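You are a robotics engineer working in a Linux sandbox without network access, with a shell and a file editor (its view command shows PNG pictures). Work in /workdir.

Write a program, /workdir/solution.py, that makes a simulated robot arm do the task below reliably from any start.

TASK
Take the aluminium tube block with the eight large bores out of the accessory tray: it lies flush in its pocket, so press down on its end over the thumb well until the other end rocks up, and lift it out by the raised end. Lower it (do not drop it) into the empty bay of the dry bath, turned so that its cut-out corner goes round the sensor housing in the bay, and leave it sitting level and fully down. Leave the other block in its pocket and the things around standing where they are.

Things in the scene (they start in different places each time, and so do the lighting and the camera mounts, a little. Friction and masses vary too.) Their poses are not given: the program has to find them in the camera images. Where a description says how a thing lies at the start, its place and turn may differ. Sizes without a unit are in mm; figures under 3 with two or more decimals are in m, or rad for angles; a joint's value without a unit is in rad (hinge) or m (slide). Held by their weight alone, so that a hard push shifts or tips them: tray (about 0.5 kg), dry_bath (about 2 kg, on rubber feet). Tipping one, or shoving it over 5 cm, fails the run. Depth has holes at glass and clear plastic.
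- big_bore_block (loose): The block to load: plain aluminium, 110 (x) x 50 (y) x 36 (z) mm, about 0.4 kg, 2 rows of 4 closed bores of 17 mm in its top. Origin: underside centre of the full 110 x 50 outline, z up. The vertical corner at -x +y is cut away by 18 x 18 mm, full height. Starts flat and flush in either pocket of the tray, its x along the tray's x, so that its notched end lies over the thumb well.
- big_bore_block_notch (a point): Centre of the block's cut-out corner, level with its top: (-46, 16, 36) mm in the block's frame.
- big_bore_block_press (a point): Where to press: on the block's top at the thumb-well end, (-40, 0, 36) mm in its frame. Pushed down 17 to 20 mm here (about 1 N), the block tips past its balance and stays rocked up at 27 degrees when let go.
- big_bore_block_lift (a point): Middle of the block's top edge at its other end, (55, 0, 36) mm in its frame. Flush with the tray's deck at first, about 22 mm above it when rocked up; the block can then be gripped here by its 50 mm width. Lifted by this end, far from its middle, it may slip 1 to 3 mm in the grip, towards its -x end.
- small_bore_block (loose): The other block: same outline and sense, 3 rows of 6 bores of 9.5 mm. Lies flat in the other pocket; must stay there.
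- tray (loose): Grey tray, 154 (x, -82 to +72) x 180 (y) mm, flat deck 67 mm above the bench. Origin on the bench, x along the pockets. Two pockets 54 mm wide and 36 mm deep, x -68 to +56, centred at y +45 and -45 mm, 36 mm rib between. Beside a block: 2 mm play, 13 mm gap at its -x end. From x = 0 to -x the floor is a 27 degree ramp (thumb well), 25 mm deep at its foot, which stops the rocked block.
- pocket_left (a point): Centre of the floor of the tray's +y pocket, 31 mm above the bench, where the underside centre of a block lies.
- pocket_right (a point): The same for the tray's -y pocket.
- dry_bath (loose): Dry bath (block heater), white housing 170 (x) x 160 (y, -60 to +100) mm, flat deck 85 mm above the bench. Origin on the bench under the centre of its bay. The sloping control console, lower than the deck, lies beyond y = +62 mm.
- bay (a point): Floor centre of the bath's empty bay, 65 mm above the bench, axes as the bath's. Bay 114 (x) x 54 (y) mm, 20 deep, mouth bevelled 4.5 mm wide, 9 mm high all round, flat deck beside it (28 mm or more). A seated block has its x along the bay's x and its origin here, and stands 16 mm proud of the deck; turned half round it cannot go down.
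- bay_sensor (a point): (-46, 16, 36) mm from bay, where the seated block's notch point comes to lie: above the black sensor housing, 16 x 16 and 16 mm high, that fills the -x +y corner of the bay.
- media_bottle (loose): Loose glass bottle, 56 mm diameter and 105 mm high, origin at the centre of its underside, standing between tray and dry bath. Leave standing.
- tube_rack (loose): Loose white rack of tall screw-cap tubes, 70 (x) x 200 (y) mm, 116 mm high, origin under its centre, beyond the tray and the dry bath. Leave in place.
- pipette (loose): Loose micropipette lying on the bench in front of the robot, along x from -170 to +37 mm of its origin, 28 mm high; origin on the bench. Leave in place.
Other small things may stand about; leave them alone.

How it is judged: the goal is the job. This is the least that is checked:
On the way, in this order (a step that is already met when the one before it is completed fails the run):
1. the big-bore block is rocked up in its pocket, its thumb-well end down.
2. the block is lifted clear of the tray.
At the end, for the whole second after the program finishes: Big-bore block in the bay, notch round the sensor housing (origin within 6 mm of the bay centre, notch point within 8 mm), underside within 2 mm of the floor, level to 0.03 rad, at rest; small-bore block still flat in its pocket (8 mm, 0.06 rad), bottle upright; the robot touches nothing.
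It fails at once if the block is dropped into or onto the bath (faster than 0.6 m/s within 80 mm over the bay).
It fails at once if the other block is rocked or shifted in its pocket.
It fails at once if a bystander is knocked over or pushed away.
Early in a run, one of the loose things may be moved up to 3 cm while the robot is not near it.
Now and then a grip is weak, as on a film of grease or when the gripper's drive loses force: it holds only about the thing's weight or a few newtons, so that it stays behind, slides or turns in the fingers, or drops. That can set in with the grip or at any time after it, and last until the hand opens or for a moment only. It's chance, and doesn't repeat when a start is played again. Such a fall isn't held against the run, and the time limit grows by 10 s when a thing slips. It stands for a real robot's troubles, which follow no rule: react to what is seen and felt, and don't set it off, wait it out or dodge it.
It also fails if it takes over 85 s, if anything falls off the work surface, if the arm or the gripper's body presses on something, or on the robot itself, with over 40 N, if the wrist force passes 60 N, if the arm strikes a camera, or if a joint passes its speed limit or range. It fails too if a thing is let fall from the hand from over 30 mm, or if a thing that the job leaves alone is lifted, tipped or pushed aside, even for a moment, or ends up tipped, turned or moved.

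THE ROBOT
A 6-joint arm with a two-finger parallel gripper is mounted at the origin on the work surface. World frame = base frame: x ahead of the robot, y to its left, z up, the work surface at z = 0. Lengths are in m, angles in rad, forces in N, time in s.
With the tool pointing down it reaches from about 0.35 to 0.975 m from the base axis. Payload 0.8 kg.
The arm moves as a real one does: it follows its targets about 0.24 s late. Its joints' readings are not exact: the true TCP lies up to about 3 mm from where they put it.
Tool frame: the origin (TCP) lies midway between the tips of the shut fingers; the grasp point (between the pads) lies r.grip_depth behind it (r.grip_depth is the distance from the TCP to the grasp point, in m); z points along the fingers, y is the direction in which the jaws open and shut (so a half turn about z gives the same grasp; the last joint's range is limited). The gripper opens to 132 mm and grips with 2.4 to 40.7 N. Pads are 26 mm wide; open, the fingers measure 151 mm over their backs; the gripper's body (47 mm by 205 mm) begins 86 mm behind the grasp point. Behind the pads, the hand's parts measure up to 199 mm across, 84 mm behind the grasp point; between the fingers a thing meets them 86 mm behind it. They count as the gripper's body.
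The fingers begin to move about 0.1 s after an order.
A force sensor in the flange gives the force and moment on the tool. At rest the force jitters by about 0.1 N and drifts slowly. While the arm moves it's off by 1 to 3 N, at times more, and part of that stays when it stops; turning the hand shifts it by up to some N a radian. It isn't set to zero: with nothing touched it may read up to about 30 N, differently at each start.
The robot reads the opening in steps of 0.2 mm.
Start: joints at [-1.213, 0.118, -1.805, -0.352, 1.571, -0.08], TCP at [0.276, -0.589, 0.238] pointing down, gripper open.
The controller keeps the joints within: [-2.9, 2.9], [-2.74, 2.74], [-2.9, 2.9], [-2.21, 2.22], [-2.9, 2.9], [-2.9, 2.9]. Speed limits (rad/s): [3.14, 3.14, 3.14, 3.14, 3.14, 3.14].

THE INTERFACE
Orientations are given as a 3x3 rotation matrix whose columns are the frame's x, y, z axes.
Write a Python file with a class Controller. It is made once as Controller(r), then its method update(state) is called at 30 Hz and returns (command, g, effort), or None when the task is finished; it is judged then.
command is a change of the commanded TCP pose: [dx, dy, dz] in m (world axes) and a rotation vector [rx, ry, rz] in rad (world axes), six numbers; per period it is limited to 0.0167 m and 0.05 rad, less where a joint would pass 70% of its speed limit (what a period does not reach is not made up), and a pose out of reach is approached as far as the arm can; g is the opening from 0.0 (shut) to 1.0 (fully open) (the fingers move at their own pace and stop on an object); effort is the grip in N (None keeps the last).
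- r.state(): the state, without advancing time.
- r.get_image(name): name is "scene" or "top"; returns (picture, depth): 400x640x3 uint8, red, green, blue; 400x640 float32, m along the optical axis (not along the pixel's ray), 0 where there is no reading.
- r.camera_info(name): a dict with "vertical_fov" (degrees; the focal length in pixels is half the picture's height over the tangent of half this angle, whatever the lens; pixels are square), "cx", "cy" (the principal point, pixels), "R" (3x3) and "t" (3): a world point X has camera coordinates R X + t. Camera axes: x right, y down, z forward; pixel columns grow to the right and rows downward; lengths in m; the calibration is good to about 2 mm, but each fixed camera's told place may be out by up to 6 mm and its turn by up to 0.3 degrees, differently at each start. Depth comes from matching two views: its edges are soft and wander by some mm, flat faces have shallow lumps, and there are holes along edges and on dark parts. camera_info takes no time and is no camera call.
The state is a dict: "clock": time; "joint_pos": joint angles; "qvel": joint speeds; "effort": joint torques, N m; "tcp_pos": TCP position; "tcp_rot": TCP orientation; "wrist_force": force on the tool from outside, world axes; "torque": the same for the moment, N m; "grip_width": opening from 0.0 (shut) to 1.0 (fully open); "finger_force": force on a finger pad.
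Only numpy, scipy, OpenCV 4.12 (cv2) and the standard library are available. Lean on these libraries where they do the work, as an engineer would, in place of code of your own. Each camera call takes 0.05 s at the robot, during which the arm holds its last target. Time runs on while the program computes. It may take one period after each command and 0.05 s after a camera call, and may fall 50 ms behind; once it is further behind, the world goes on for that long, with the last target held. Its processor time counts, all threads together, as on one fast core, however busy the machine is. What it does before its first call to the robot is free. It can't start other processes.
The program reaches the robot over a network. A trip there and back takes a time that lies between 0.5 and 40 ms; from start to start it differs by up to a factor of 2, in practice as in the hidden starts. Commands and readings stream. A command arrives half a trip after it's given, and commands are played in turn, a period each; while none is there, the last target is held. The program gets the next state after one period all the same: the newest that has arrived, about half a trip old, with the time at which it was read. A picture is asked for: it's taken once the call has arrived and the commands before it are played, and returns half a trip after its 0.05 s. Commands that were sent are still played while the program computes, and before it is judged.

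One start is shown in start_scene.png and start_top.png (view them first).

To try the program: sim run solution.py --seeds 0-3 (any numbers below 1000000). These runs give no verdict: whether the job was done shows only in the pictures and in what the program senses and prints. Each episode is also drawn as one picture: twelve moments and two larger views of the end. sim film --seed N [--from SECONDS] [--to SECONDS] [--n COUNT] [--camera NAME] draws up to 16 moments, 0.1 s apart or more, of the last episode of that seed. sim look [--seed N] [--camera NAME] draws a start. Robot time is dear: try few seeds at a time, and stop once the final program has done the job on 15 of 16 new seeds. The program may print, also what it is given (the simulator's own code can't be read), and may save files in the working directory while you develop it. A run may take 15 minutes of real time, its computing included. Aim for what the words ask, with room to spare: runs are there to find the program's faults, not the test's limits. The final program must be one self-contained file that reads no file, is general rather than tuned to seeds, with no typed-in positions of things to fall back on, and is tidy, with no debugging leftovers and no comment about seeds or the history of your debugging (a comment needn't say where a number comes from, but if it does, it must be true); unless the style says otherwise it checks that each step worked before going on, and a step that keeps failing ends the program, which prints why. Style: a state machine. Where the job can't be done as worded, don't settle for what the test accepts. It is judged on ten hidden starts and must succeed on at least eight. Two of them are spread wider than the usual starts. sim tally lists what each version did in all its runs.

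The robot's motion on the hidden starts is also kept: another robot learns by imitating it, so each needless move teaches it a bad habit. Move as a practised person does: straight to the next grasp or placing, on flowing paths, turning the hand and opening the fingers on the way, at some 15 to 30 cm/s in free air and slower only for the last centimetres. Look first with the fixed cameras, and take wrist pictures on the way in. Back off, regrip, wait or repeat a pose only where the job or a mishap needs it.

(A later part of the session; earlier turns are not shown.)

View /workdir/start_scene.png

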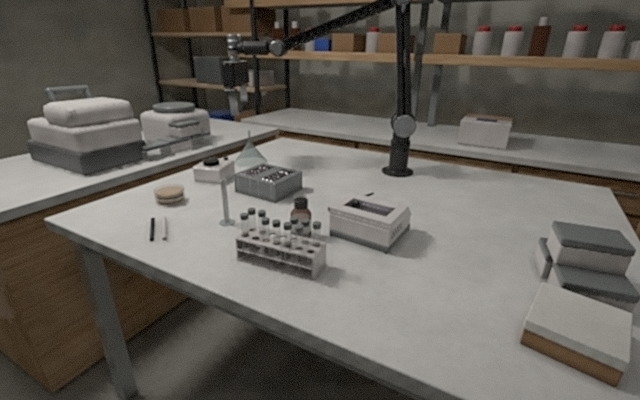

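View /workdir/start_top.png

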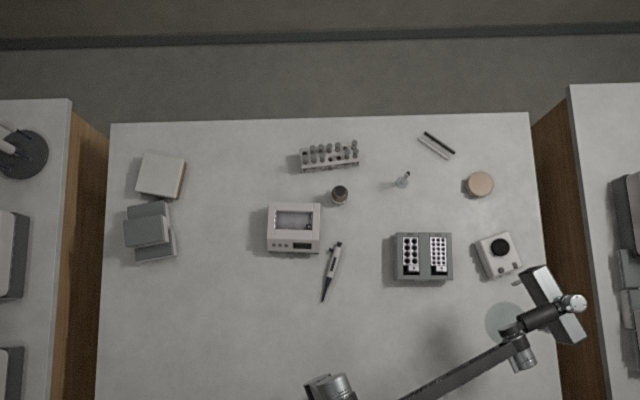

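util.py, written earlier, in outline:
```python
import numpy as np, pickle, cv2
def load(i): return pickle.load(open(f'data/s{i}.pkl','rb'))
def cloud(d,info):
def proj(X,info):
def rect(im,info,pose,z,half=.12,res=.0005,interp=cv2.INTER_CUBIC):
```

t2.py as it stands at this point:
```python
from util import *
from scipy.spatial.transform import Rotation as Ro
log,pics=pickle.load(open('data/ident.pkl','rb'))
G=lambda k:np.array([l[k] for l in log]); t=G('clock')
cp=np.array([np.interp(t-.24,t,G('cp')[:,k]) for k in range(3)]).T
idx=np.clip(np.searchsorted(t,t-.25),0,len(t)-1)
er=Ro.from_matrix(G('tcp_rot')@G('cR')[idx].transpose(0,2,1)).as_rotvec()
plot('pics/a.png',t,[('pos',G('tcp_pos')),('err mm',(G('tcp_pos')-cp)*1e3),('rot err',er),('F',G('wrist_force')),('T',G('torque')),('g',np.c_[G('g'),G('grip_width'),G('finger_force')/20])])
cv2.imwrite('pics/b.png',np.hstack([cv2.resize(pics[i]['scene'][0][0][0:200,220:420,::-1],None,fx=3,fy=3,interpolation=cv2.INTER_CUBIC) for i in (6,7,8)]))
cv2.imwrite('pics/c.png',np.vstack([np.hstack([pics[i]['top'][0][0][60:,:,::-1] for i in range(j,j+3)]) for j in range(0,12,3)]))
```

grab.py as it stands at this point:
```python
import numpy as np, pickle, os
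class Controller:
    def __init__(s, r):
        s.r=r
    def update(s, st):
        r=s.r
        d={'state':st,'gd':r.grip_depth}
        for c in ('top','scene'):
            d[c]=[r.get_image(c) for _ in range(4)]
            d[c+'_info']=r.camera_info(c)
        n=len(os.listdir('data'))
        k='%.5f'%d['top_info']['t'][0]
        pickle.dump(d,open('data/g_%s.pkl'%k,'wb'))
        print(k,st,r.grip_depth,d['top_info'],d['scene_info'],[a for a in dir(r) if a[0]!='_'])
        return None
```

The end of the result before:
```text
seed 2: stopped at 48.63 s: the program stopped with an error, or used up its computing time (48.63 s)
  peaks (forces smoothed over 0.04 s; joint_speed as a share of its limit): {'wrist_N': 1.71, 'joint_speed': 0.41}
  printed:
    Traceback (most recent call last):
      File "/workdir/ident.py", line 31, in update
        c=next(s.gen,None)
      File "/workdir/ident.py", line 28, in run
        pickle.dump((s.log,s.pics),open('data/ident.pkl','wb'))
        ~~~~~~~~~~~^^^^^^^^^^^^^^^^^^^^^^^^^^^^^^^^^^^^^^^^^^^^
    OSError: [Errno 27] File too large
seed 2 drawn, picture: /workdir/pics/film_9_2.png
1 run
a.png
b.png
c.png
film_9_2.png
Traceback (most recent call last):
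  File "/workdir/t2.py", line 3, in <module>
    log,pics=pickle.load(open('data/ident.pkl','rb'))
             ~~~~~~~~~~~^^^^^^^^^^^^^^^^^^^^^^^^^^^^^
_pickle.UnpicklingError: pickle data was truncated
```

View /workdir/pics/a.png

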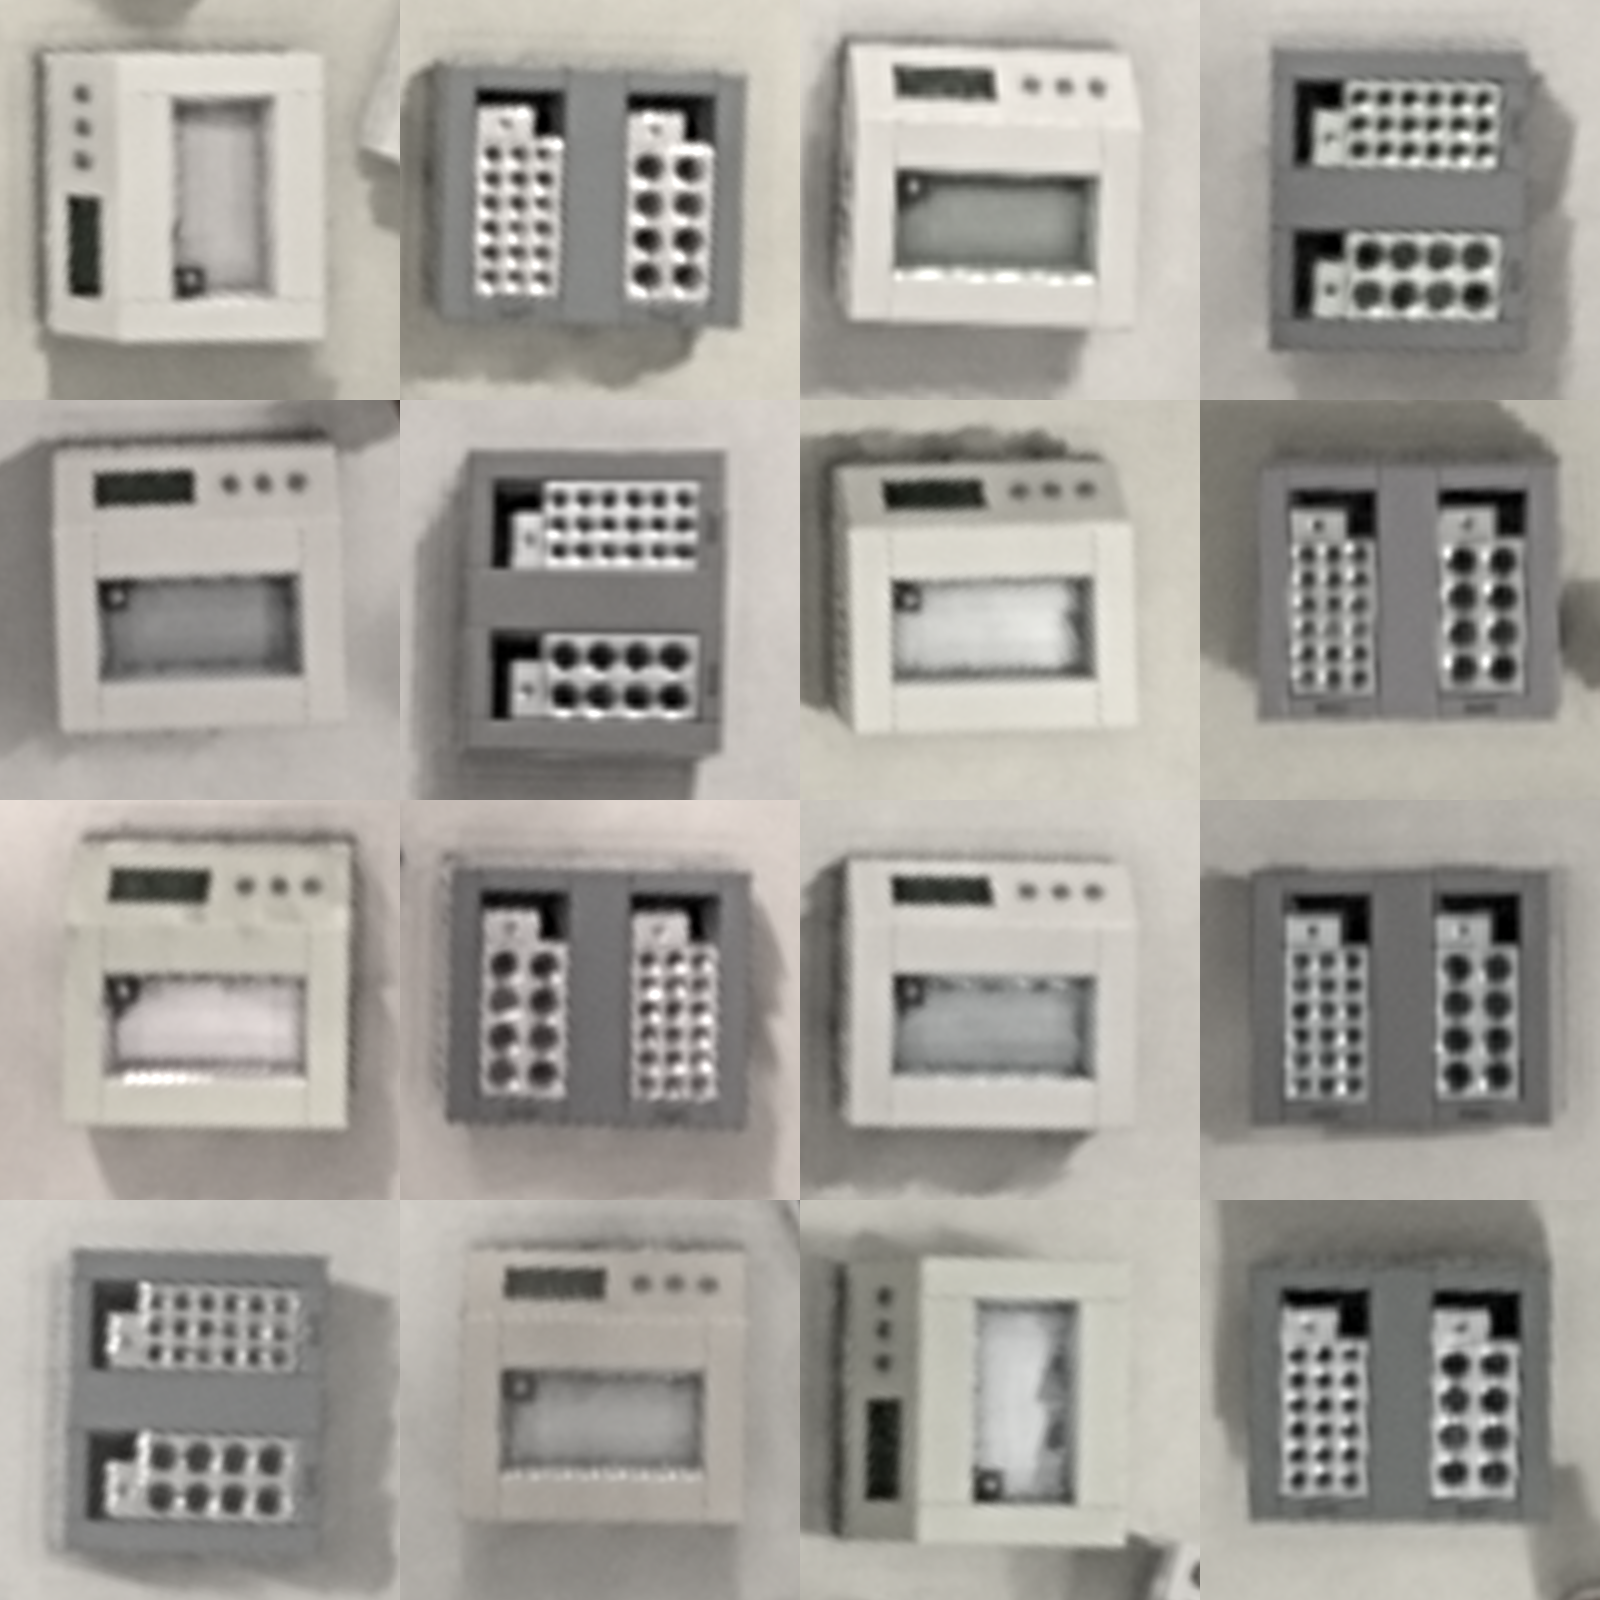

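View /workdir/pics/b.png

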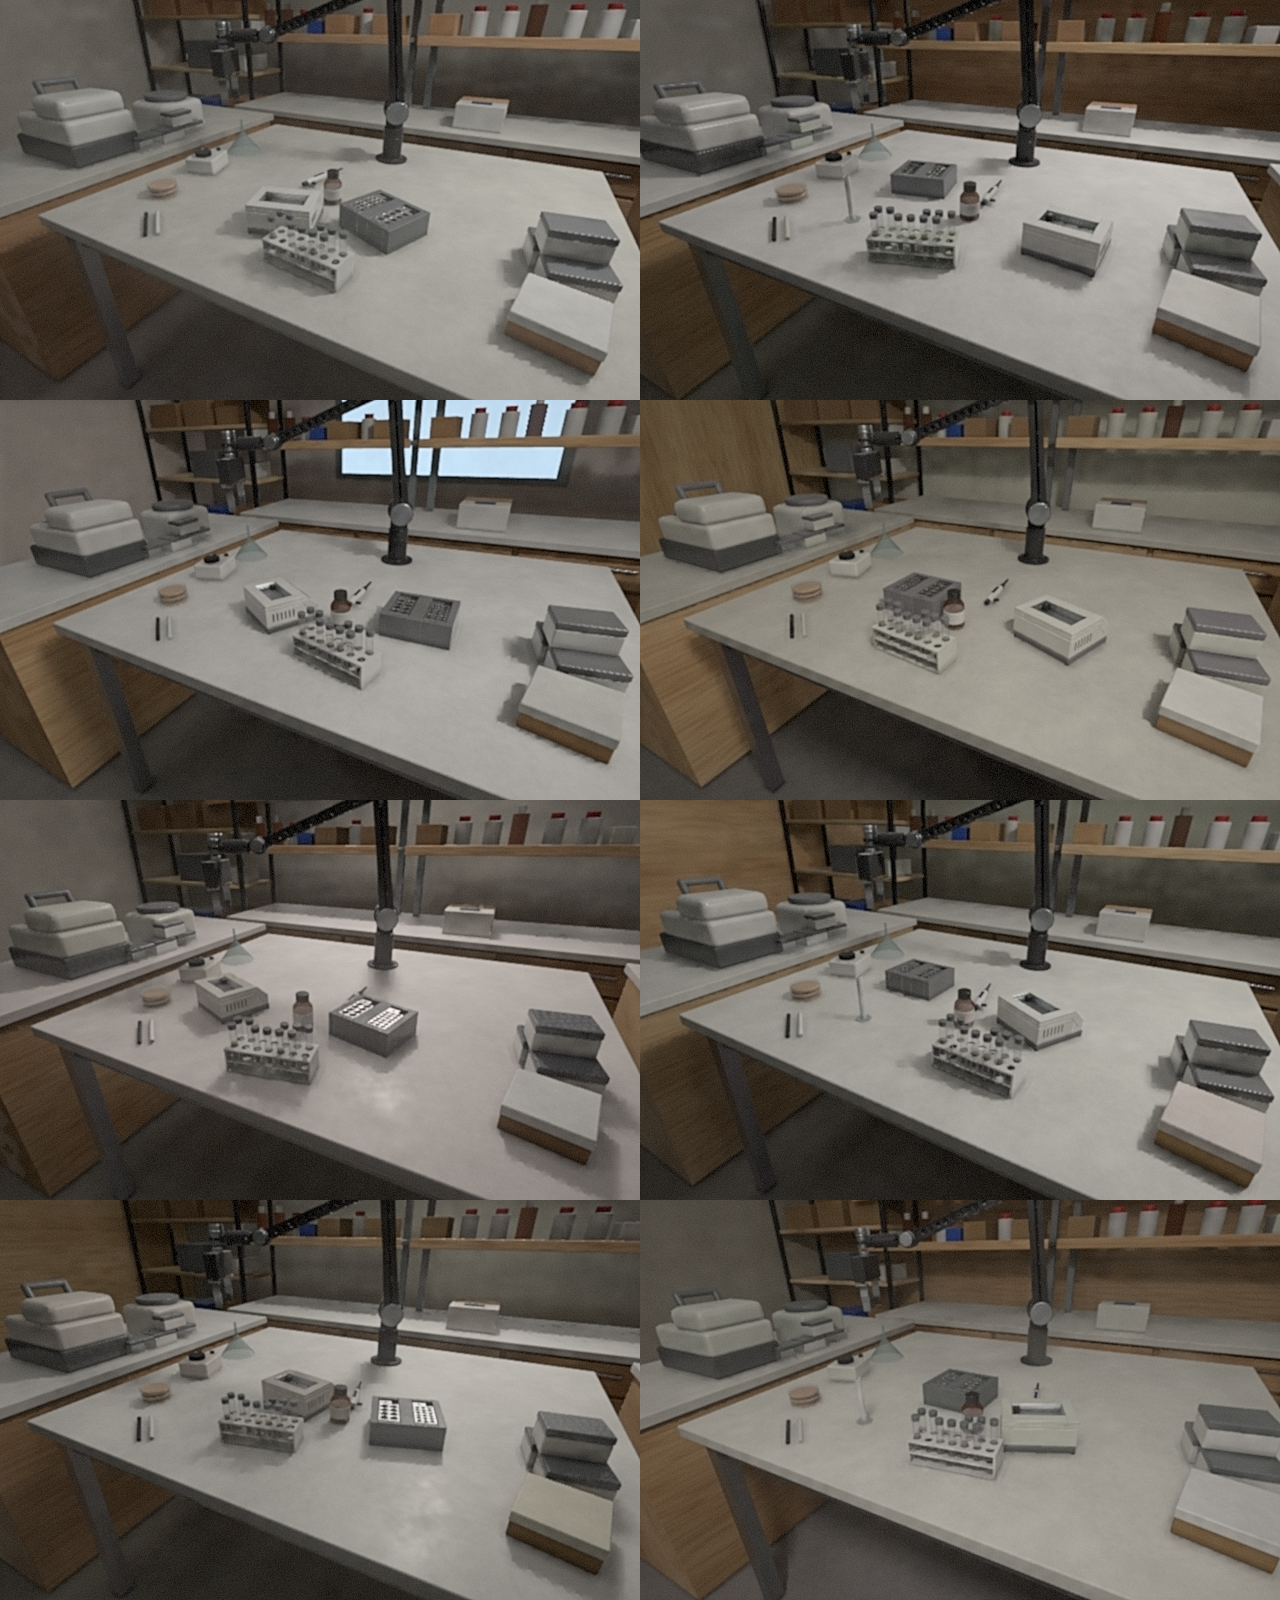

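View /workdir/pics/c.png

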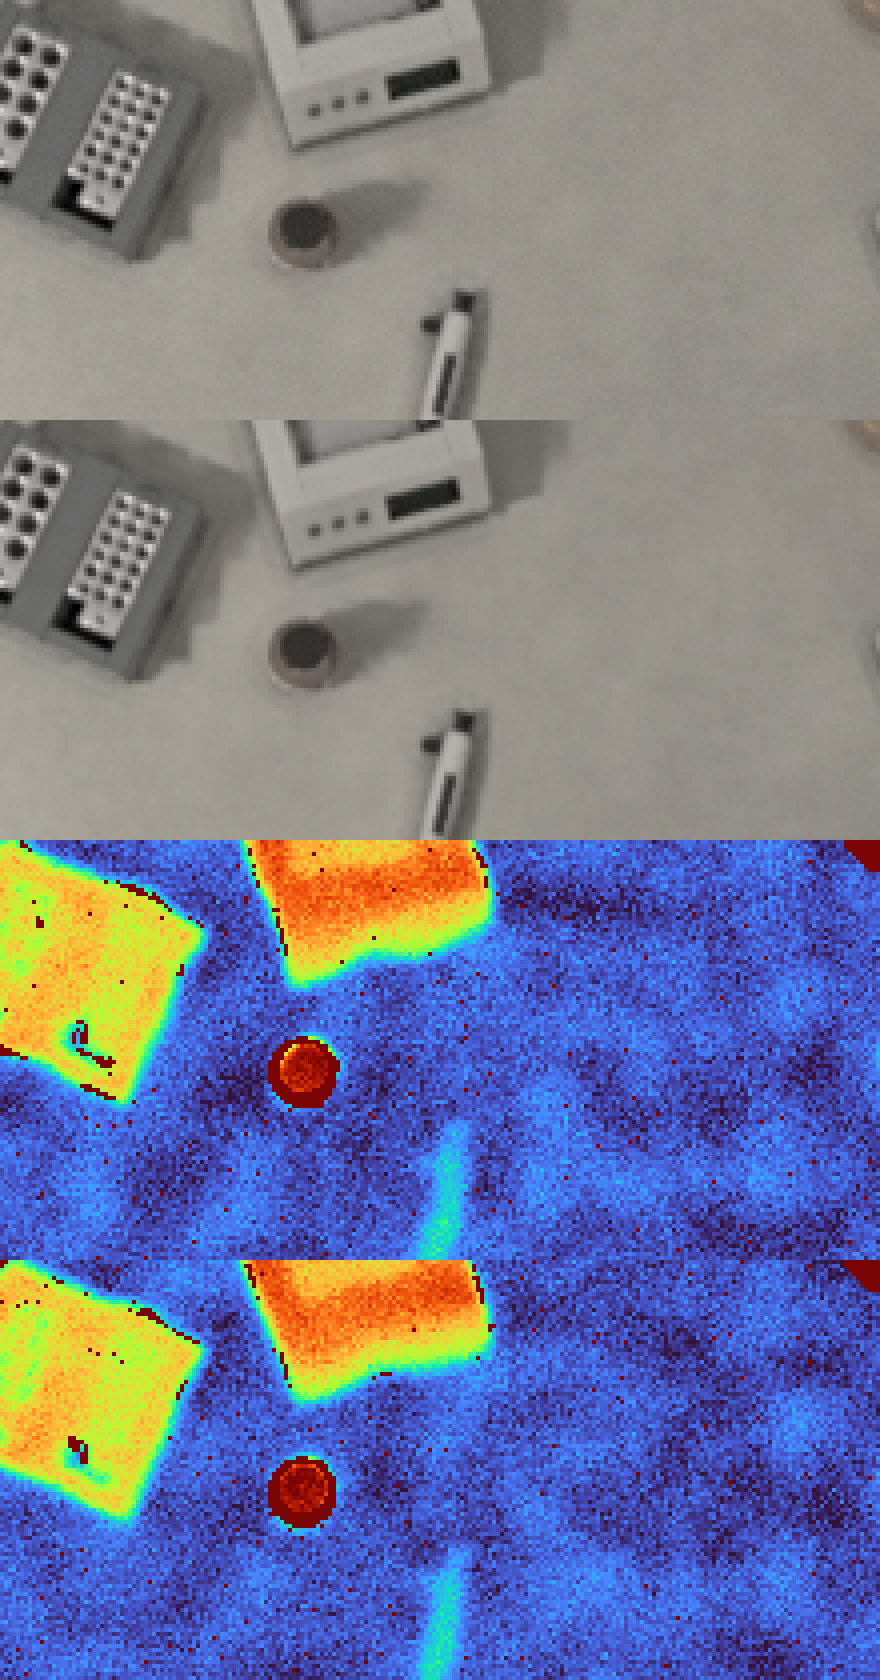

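```bash
cd /workdir; ls -la data/ident.pkl; df -h . | tail -1; python3 -c "
import pickle
u=pickle._Unpickler(open('data/ident.pkl','rb'))
try: u.load()
except Exception as e: print(repr(e))
o=list(u.memo.values())
log=[a for a in o if isinstance(a,dict) and 'cp' in a]; pics=[a for a in o if isinstance(a,dict) and 'scene_info' in a]
print(len(log),len(pics))
pickle.dump((log,pics),open('data/ident2.pkl','wb'))
" && mv data/ident2.pkl data/ident.pkl; sed -i 's/range(0,12,3)/range(0,9,3)/' t2.py; python3 t2.py
```

```text
-rw-r--r-- 1 agent agent 67108864 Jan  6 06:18 data/ident.pkl
/dev/vda        252G  1.9G   80G   3% /
EOFError()
1346 9
```

View /workdir/pics/a.png

View /workdir/pics/b.png

View /workdir/pics/c.png

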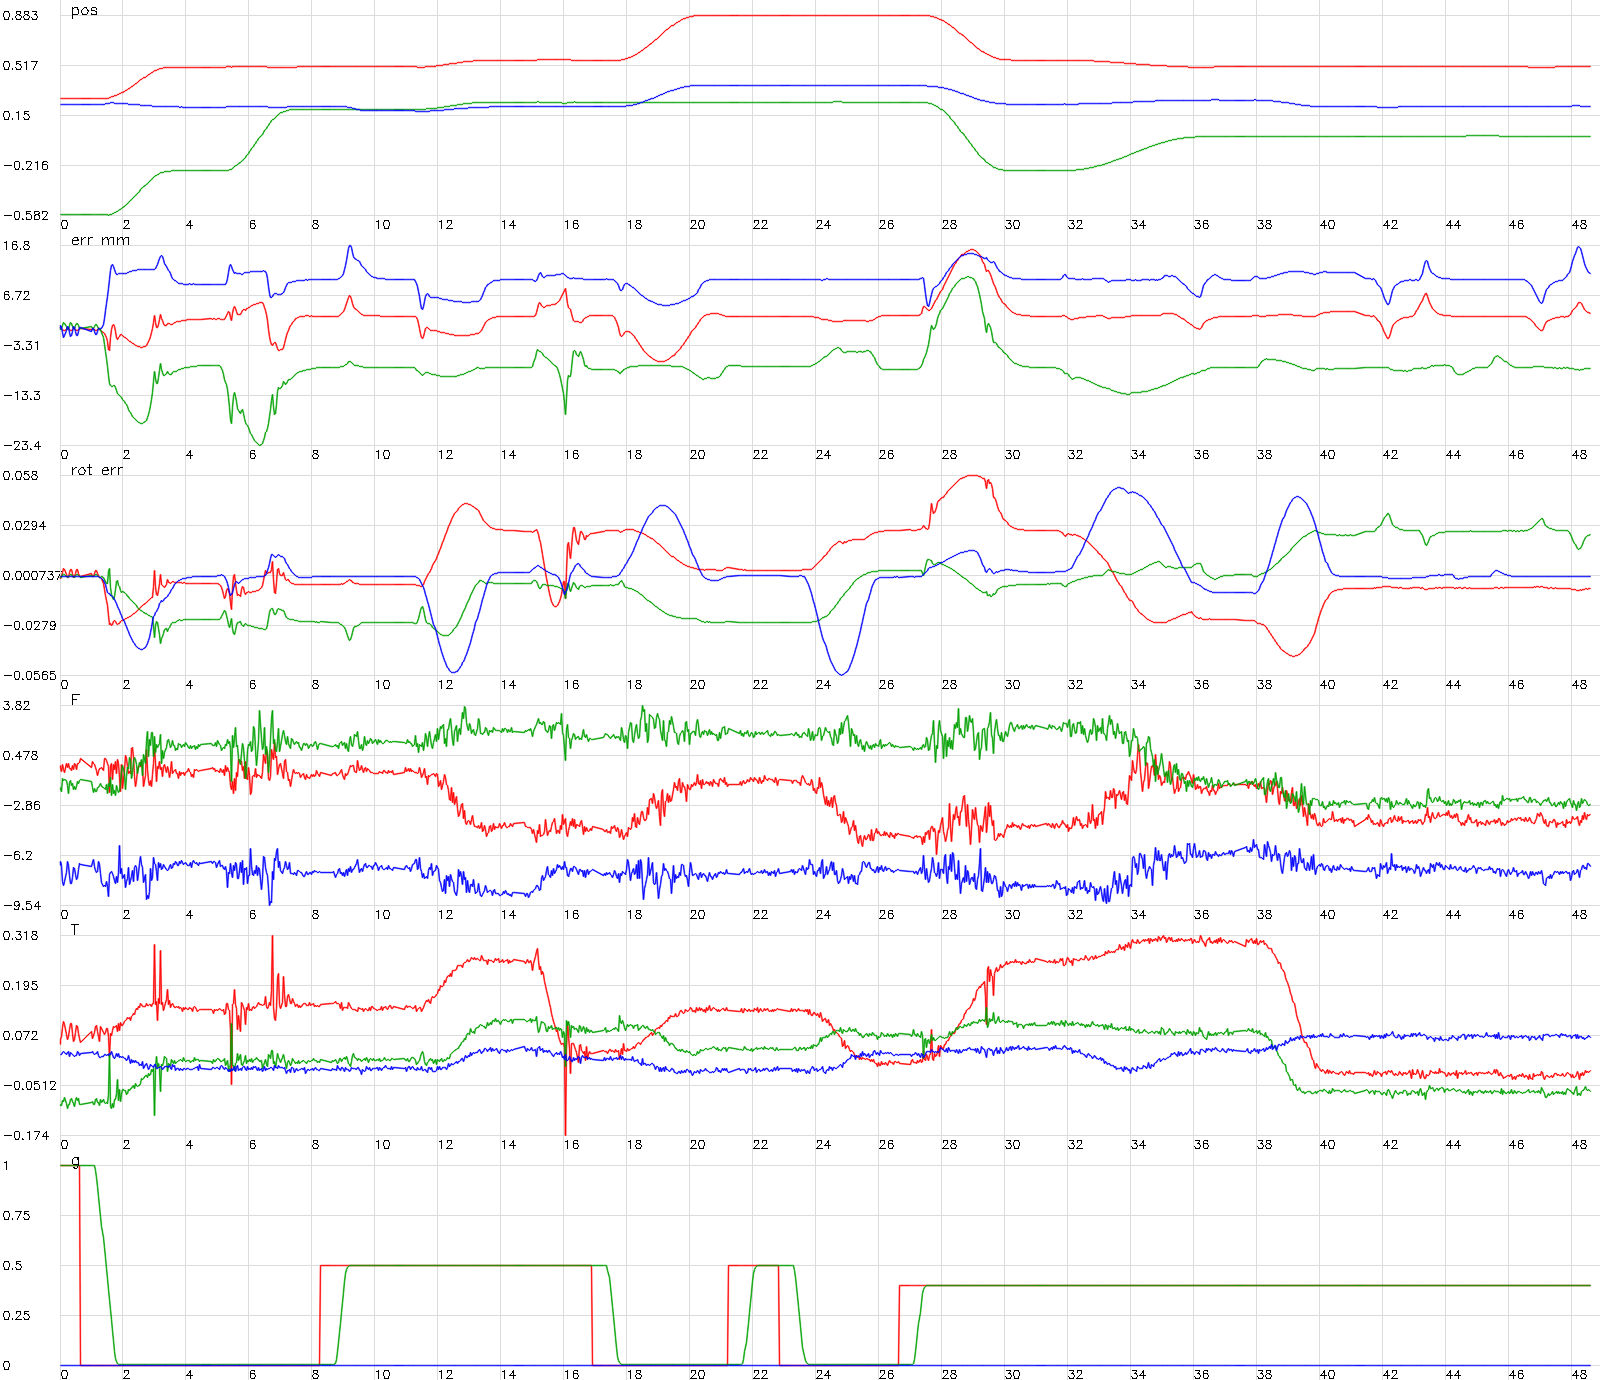

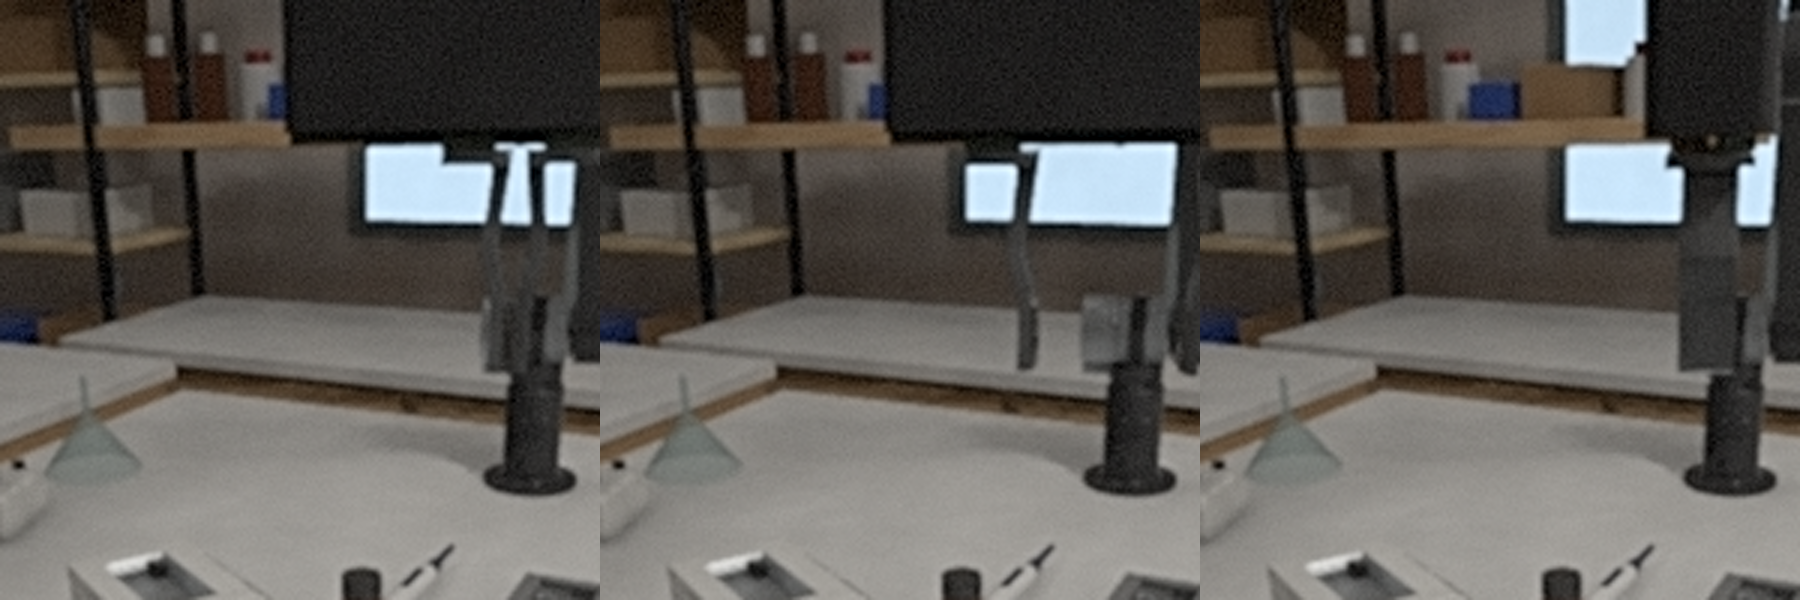

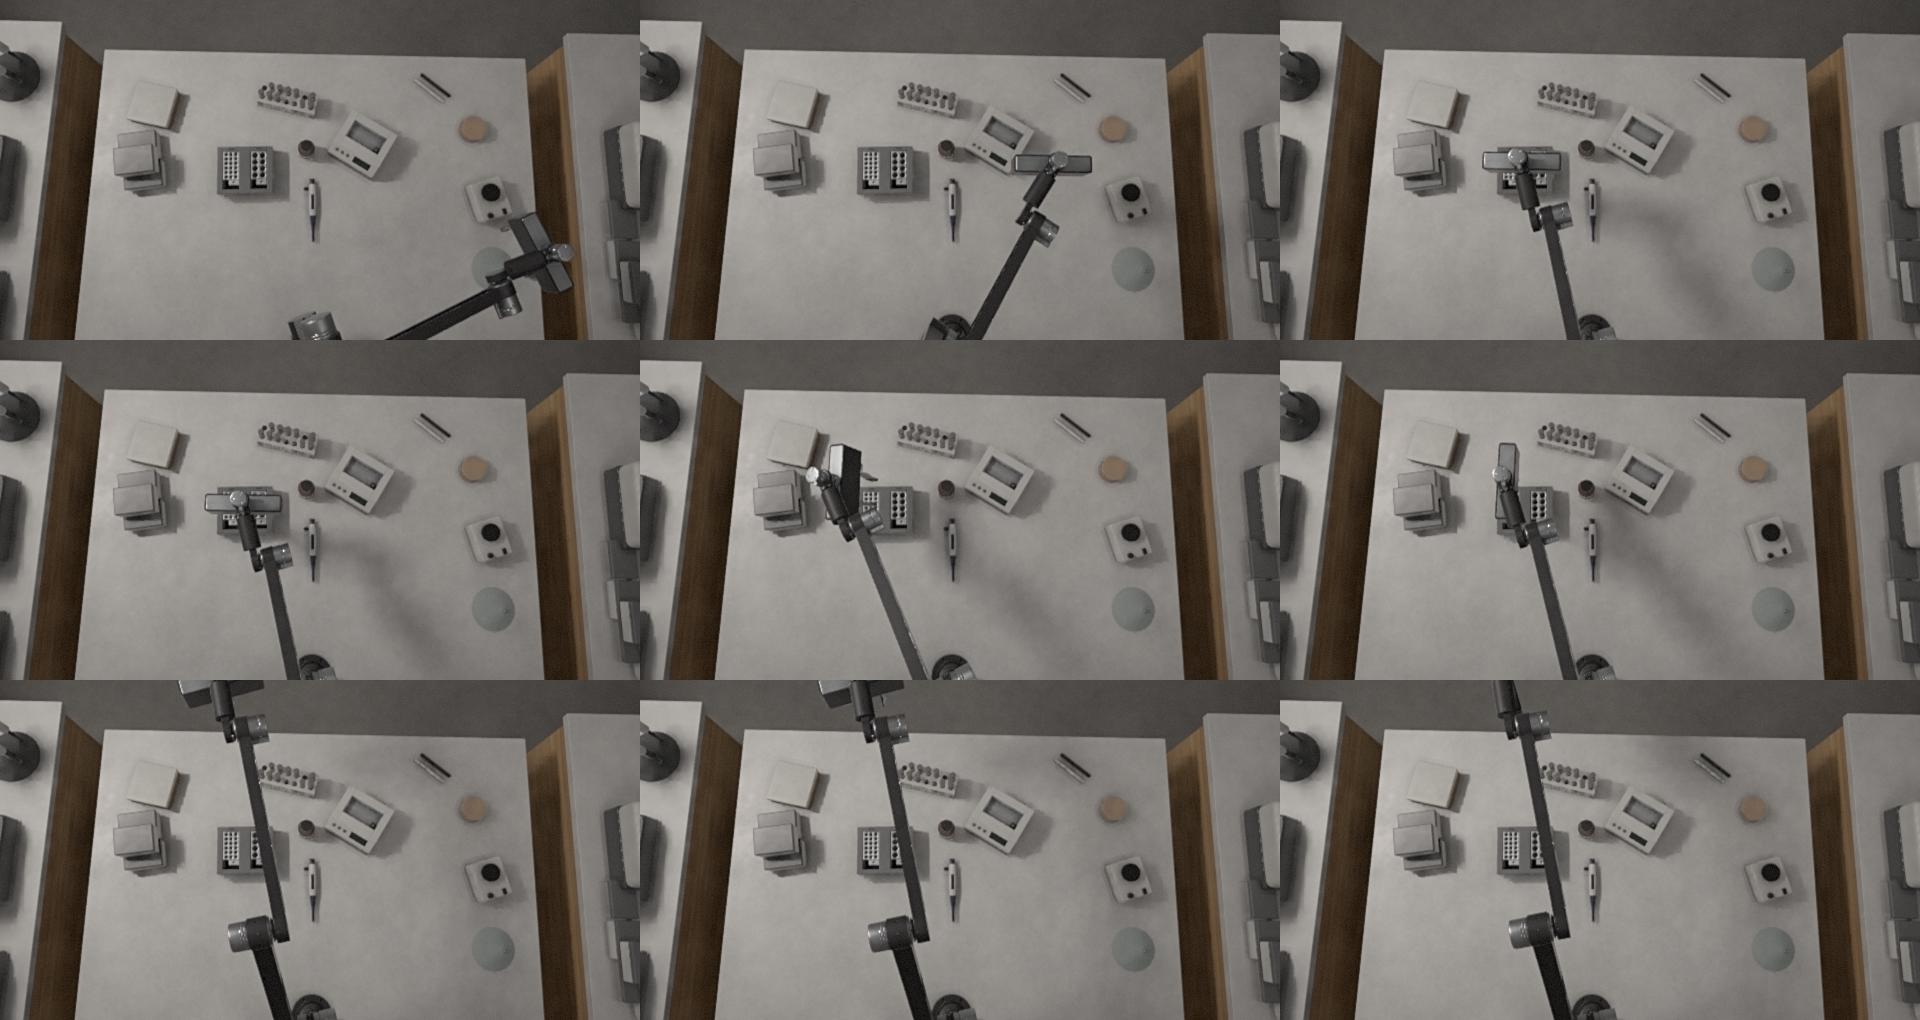

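```bash
cd /workdir; cat > t3.py <<'E'
from util import *
from scipy.spatial.transform import Rotation as Ro
from scipy.optimize import least_squares
np.set_printoptions(precision=4,suppress=True,linewidth=160)
log,pics=pickle.load(open('data/ident.pkl','rb'))
G=lambda k:np.array([l[k] for l in log]); t=G('clock')
q=G('joint_pos')[::8];P=G('tcp_pos')[::8];R=G('tcp_rot')[::8]
import itertools
E=np.vstack([np.eye(3),-np.eye(3)])
best=[]
for ax in itertools.product([2],[1,4],[1,4],[1,4],range(6),range(6)):
    M=np.eye(3)[None]
    for j in range(6): M=M@Ro.from_rotvec(q[:,j,None]*E[ax[j]]).as_matrix()
    R0=M.transpose(0,2,1)@R
    best.append((R0.std(0).sum(),ax,R0.mean(0)))
best.sort(key=lambda a:a[0]); print(best[0],best[1][0])
ax=best[0][1]; M=np.tile(np.eye(3),(len(q),1,1)); Ms=[]
for j in range(6): M=M@Ro.from_rotvec(q[:,j,None]*E[ax[j]]).as_matrix(); Ms.append(M)
A=np.concatenate(Ms,2).reshape(-1,18); x=np.linalg.lstsq(A,P.ravel(),rcond=1e-6)[0]; print(x.reshape(6,3),abs(A@x-P.ravel()).max())
q0=np.array([-1.213, 0.118, -1.805, -0.352, 1.571, -0.08]);M=np.eye(3);p0=0
for j in range(6): M=M@Ro.from_rotvec(q0[j]*E[ax[j]]).as_matrix(); p0=p0+M@x[3*j:3*j+3]
R0=M@best[0][2]; print(p0,R0)
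cp=G('cp')-G('cp')[0]+p0; cR=G('cR')@G('cR')[0].T@R0
for pc in pics[1:]:
    i=np.argmin(abs(t-pc['state']['clock'])); print(t[i],(G('tcp_pos')[i]-cp[i])*1e3,Ro.from_matrix(G('tcp_rot')[i]@cR[i].T).as_rotvec(),G('joint_pos')[i], t[i+1]-t[i])
m=t>40.2
plot('pics/a.png',t[m],[(k,np.c_[G('tcp_pos')[m,i],cp[m,i]]*1e3-cp[-1,i]*1e3) for i,k in enumerate('xyz')],W=1000,H=170)
o=[]
for pc in pics[:4]+[pics[5]]:
    s=pc['state'];Rr=s['tcp_rot'];c=s['tcp_pos']-Rr[:,2]*.19
    o.append(rect(pc['top'][0][0],pc['top_info'],(c[0],c[1],np.arctan2(Rr[1,0],Rr[0,0])),c[2],half=.13)[:,130:390])
o2=[]
for i in (0,1,3,4,7):
    pc=load(i);s=pc['state'];Rr=s['tcp_rot'];c=s['tcp_pos']-Rr[:,2]*.19
    o2.append(rect(pc['top'][0][0],pc['top_info'],(c[0],c[1],np.arctan2(Rr[1,0],Rr[0,0])),c[2],half=.13)[:,130:390])
cv2.imwrite('pics/b.png',np.clip(np.vstack([np.hstack(o),np.hstack(o2)])[...,::-1]*1.4,0,255).astype(np.uint8))
o=[]
for i,k in ((6,1),(8,0)):
    pc=pics[i];s=pc['state'];Rr=s['tcp_rot']
    a,b=np.meshgrid(np.arange(-.13,.13,.0005),np.arange(-.26,.02,.0005))
    X=s['tcp_pos']+a[...,None]*Rr[:,k]+b[...,None]*Rr[:,2]+(Rr[:,0]*.0235 if k else 0)
    uv=proj(X,pc['scene_info']).astype(np.float32); o.append(cv2.remap(pc['scene'][0][0],uv[...,0],uv[...,1],cv2.INTER_CUBIC))
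pc=pics[2];s=pc['state'];Rr=s['tcp_rot'];X=s['tcp_pos']+a[...,None]*Rr[:,1]+b[...,None]*Rr[:,2]+Rr[:,0]*.0235
uv=proj(X,pc['scene_info']).astype(np.float32); o.append(cv2.remap(pc['scene'][0][0],uv[...,0],uv[...,1],cv2.INTER_CUBIC))
cv2.imwrite('pics/c.png',np.clip(np.hstack(o)[...,::-1]*1.8,0,255).astype(np.uint8))
E
python3 t3.py
```

View /workdir/pics/a.png

View /workdir/pics/b.png

View /workdir/pics/c.png

```text
(np.float64(1.3316110744870499e-15), (2, 1, 4, 1, 2, 4), array([[ 0., -1., -0.],
       [-0.,  0., -1.],
       [ 1.,  0., -0.]])) 0.8645280368052441
[[-0.      0.013   0.2073]
 [ 0.      0.013   0.4255]
 [-0.      0.013   0.4642]
 [ 0.      0.013   0.0811]
 [-0.     -0.1157  0.0811]
 [-0.     -0.1157  0.    ]] 7.771561172376096e-16
[ 0.2754 -0.5886  0.2383] [[ 0.4239 -0.9057  0.0001]
 [-0.9057 -0.4239  0.0003]
 [-0.0002 -0.0002 -1.    ]]
4.4667 [-0.4541  0.2923 -0.7577] [ 0.0007  0.0013 -0.    ] [-0.5701 -0.0634 -2.0688 -0.4577  1.5808 -0.57  ] 0.34999999999999964
8.2833 [ 0.0995 -0.0722  0.1865] [-0.0002 -0.     -0.0001] [ 0.2739 -0.1285 -2.1256 -0.4502  1.559   0.2738] 0.34999999999999964
10.6 [ 0.103  -0.0138  0.2091] [-0.0002 -0.0002  0.    ] [ 0.274  -0.0909 -2.1645 -0.5269  1.559   0.2738] 0.3417000000000012
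14.4083 [ 0.1059 -0.0348  0.1892] [ 0.     -0.0001  0.0002] [ 0.4745  0.1379 -1.8221 -0.1797  1.1767 -1.0547] 0.34169999999999945
16.9167 [ 0.2604 -0.4558  0.2177] [-0.0014 -0.0007 -0.0001] [ 0.318   0.0317 -1.969  -0.4428  1.5926 -1.2517] 0.3500000000000014
21.2333 [0.0239 0.3603 0.1917] [ 0.0018  0.0003 -0.    ] [ 0.2117  0.7421 -0.6644  0.1378  1.5705 -0.0983] 0.3500000000000014
22.85 [0.0469 0.1867 0.176 ] [-0.0002 -0.0001  0.0002] [ 0.212   0.7421 -0.6644  0.1378  1.5685 -0.0982] 0.34169999999999945
26.6583 [ 0.2193 -0.4329  0.1794] [ 0.0001 -0.0002 -0.0005] [ 0.204   0.7649 -0.6184  0.1854  1.5973 -1.6755] 0.34999999999999787
```

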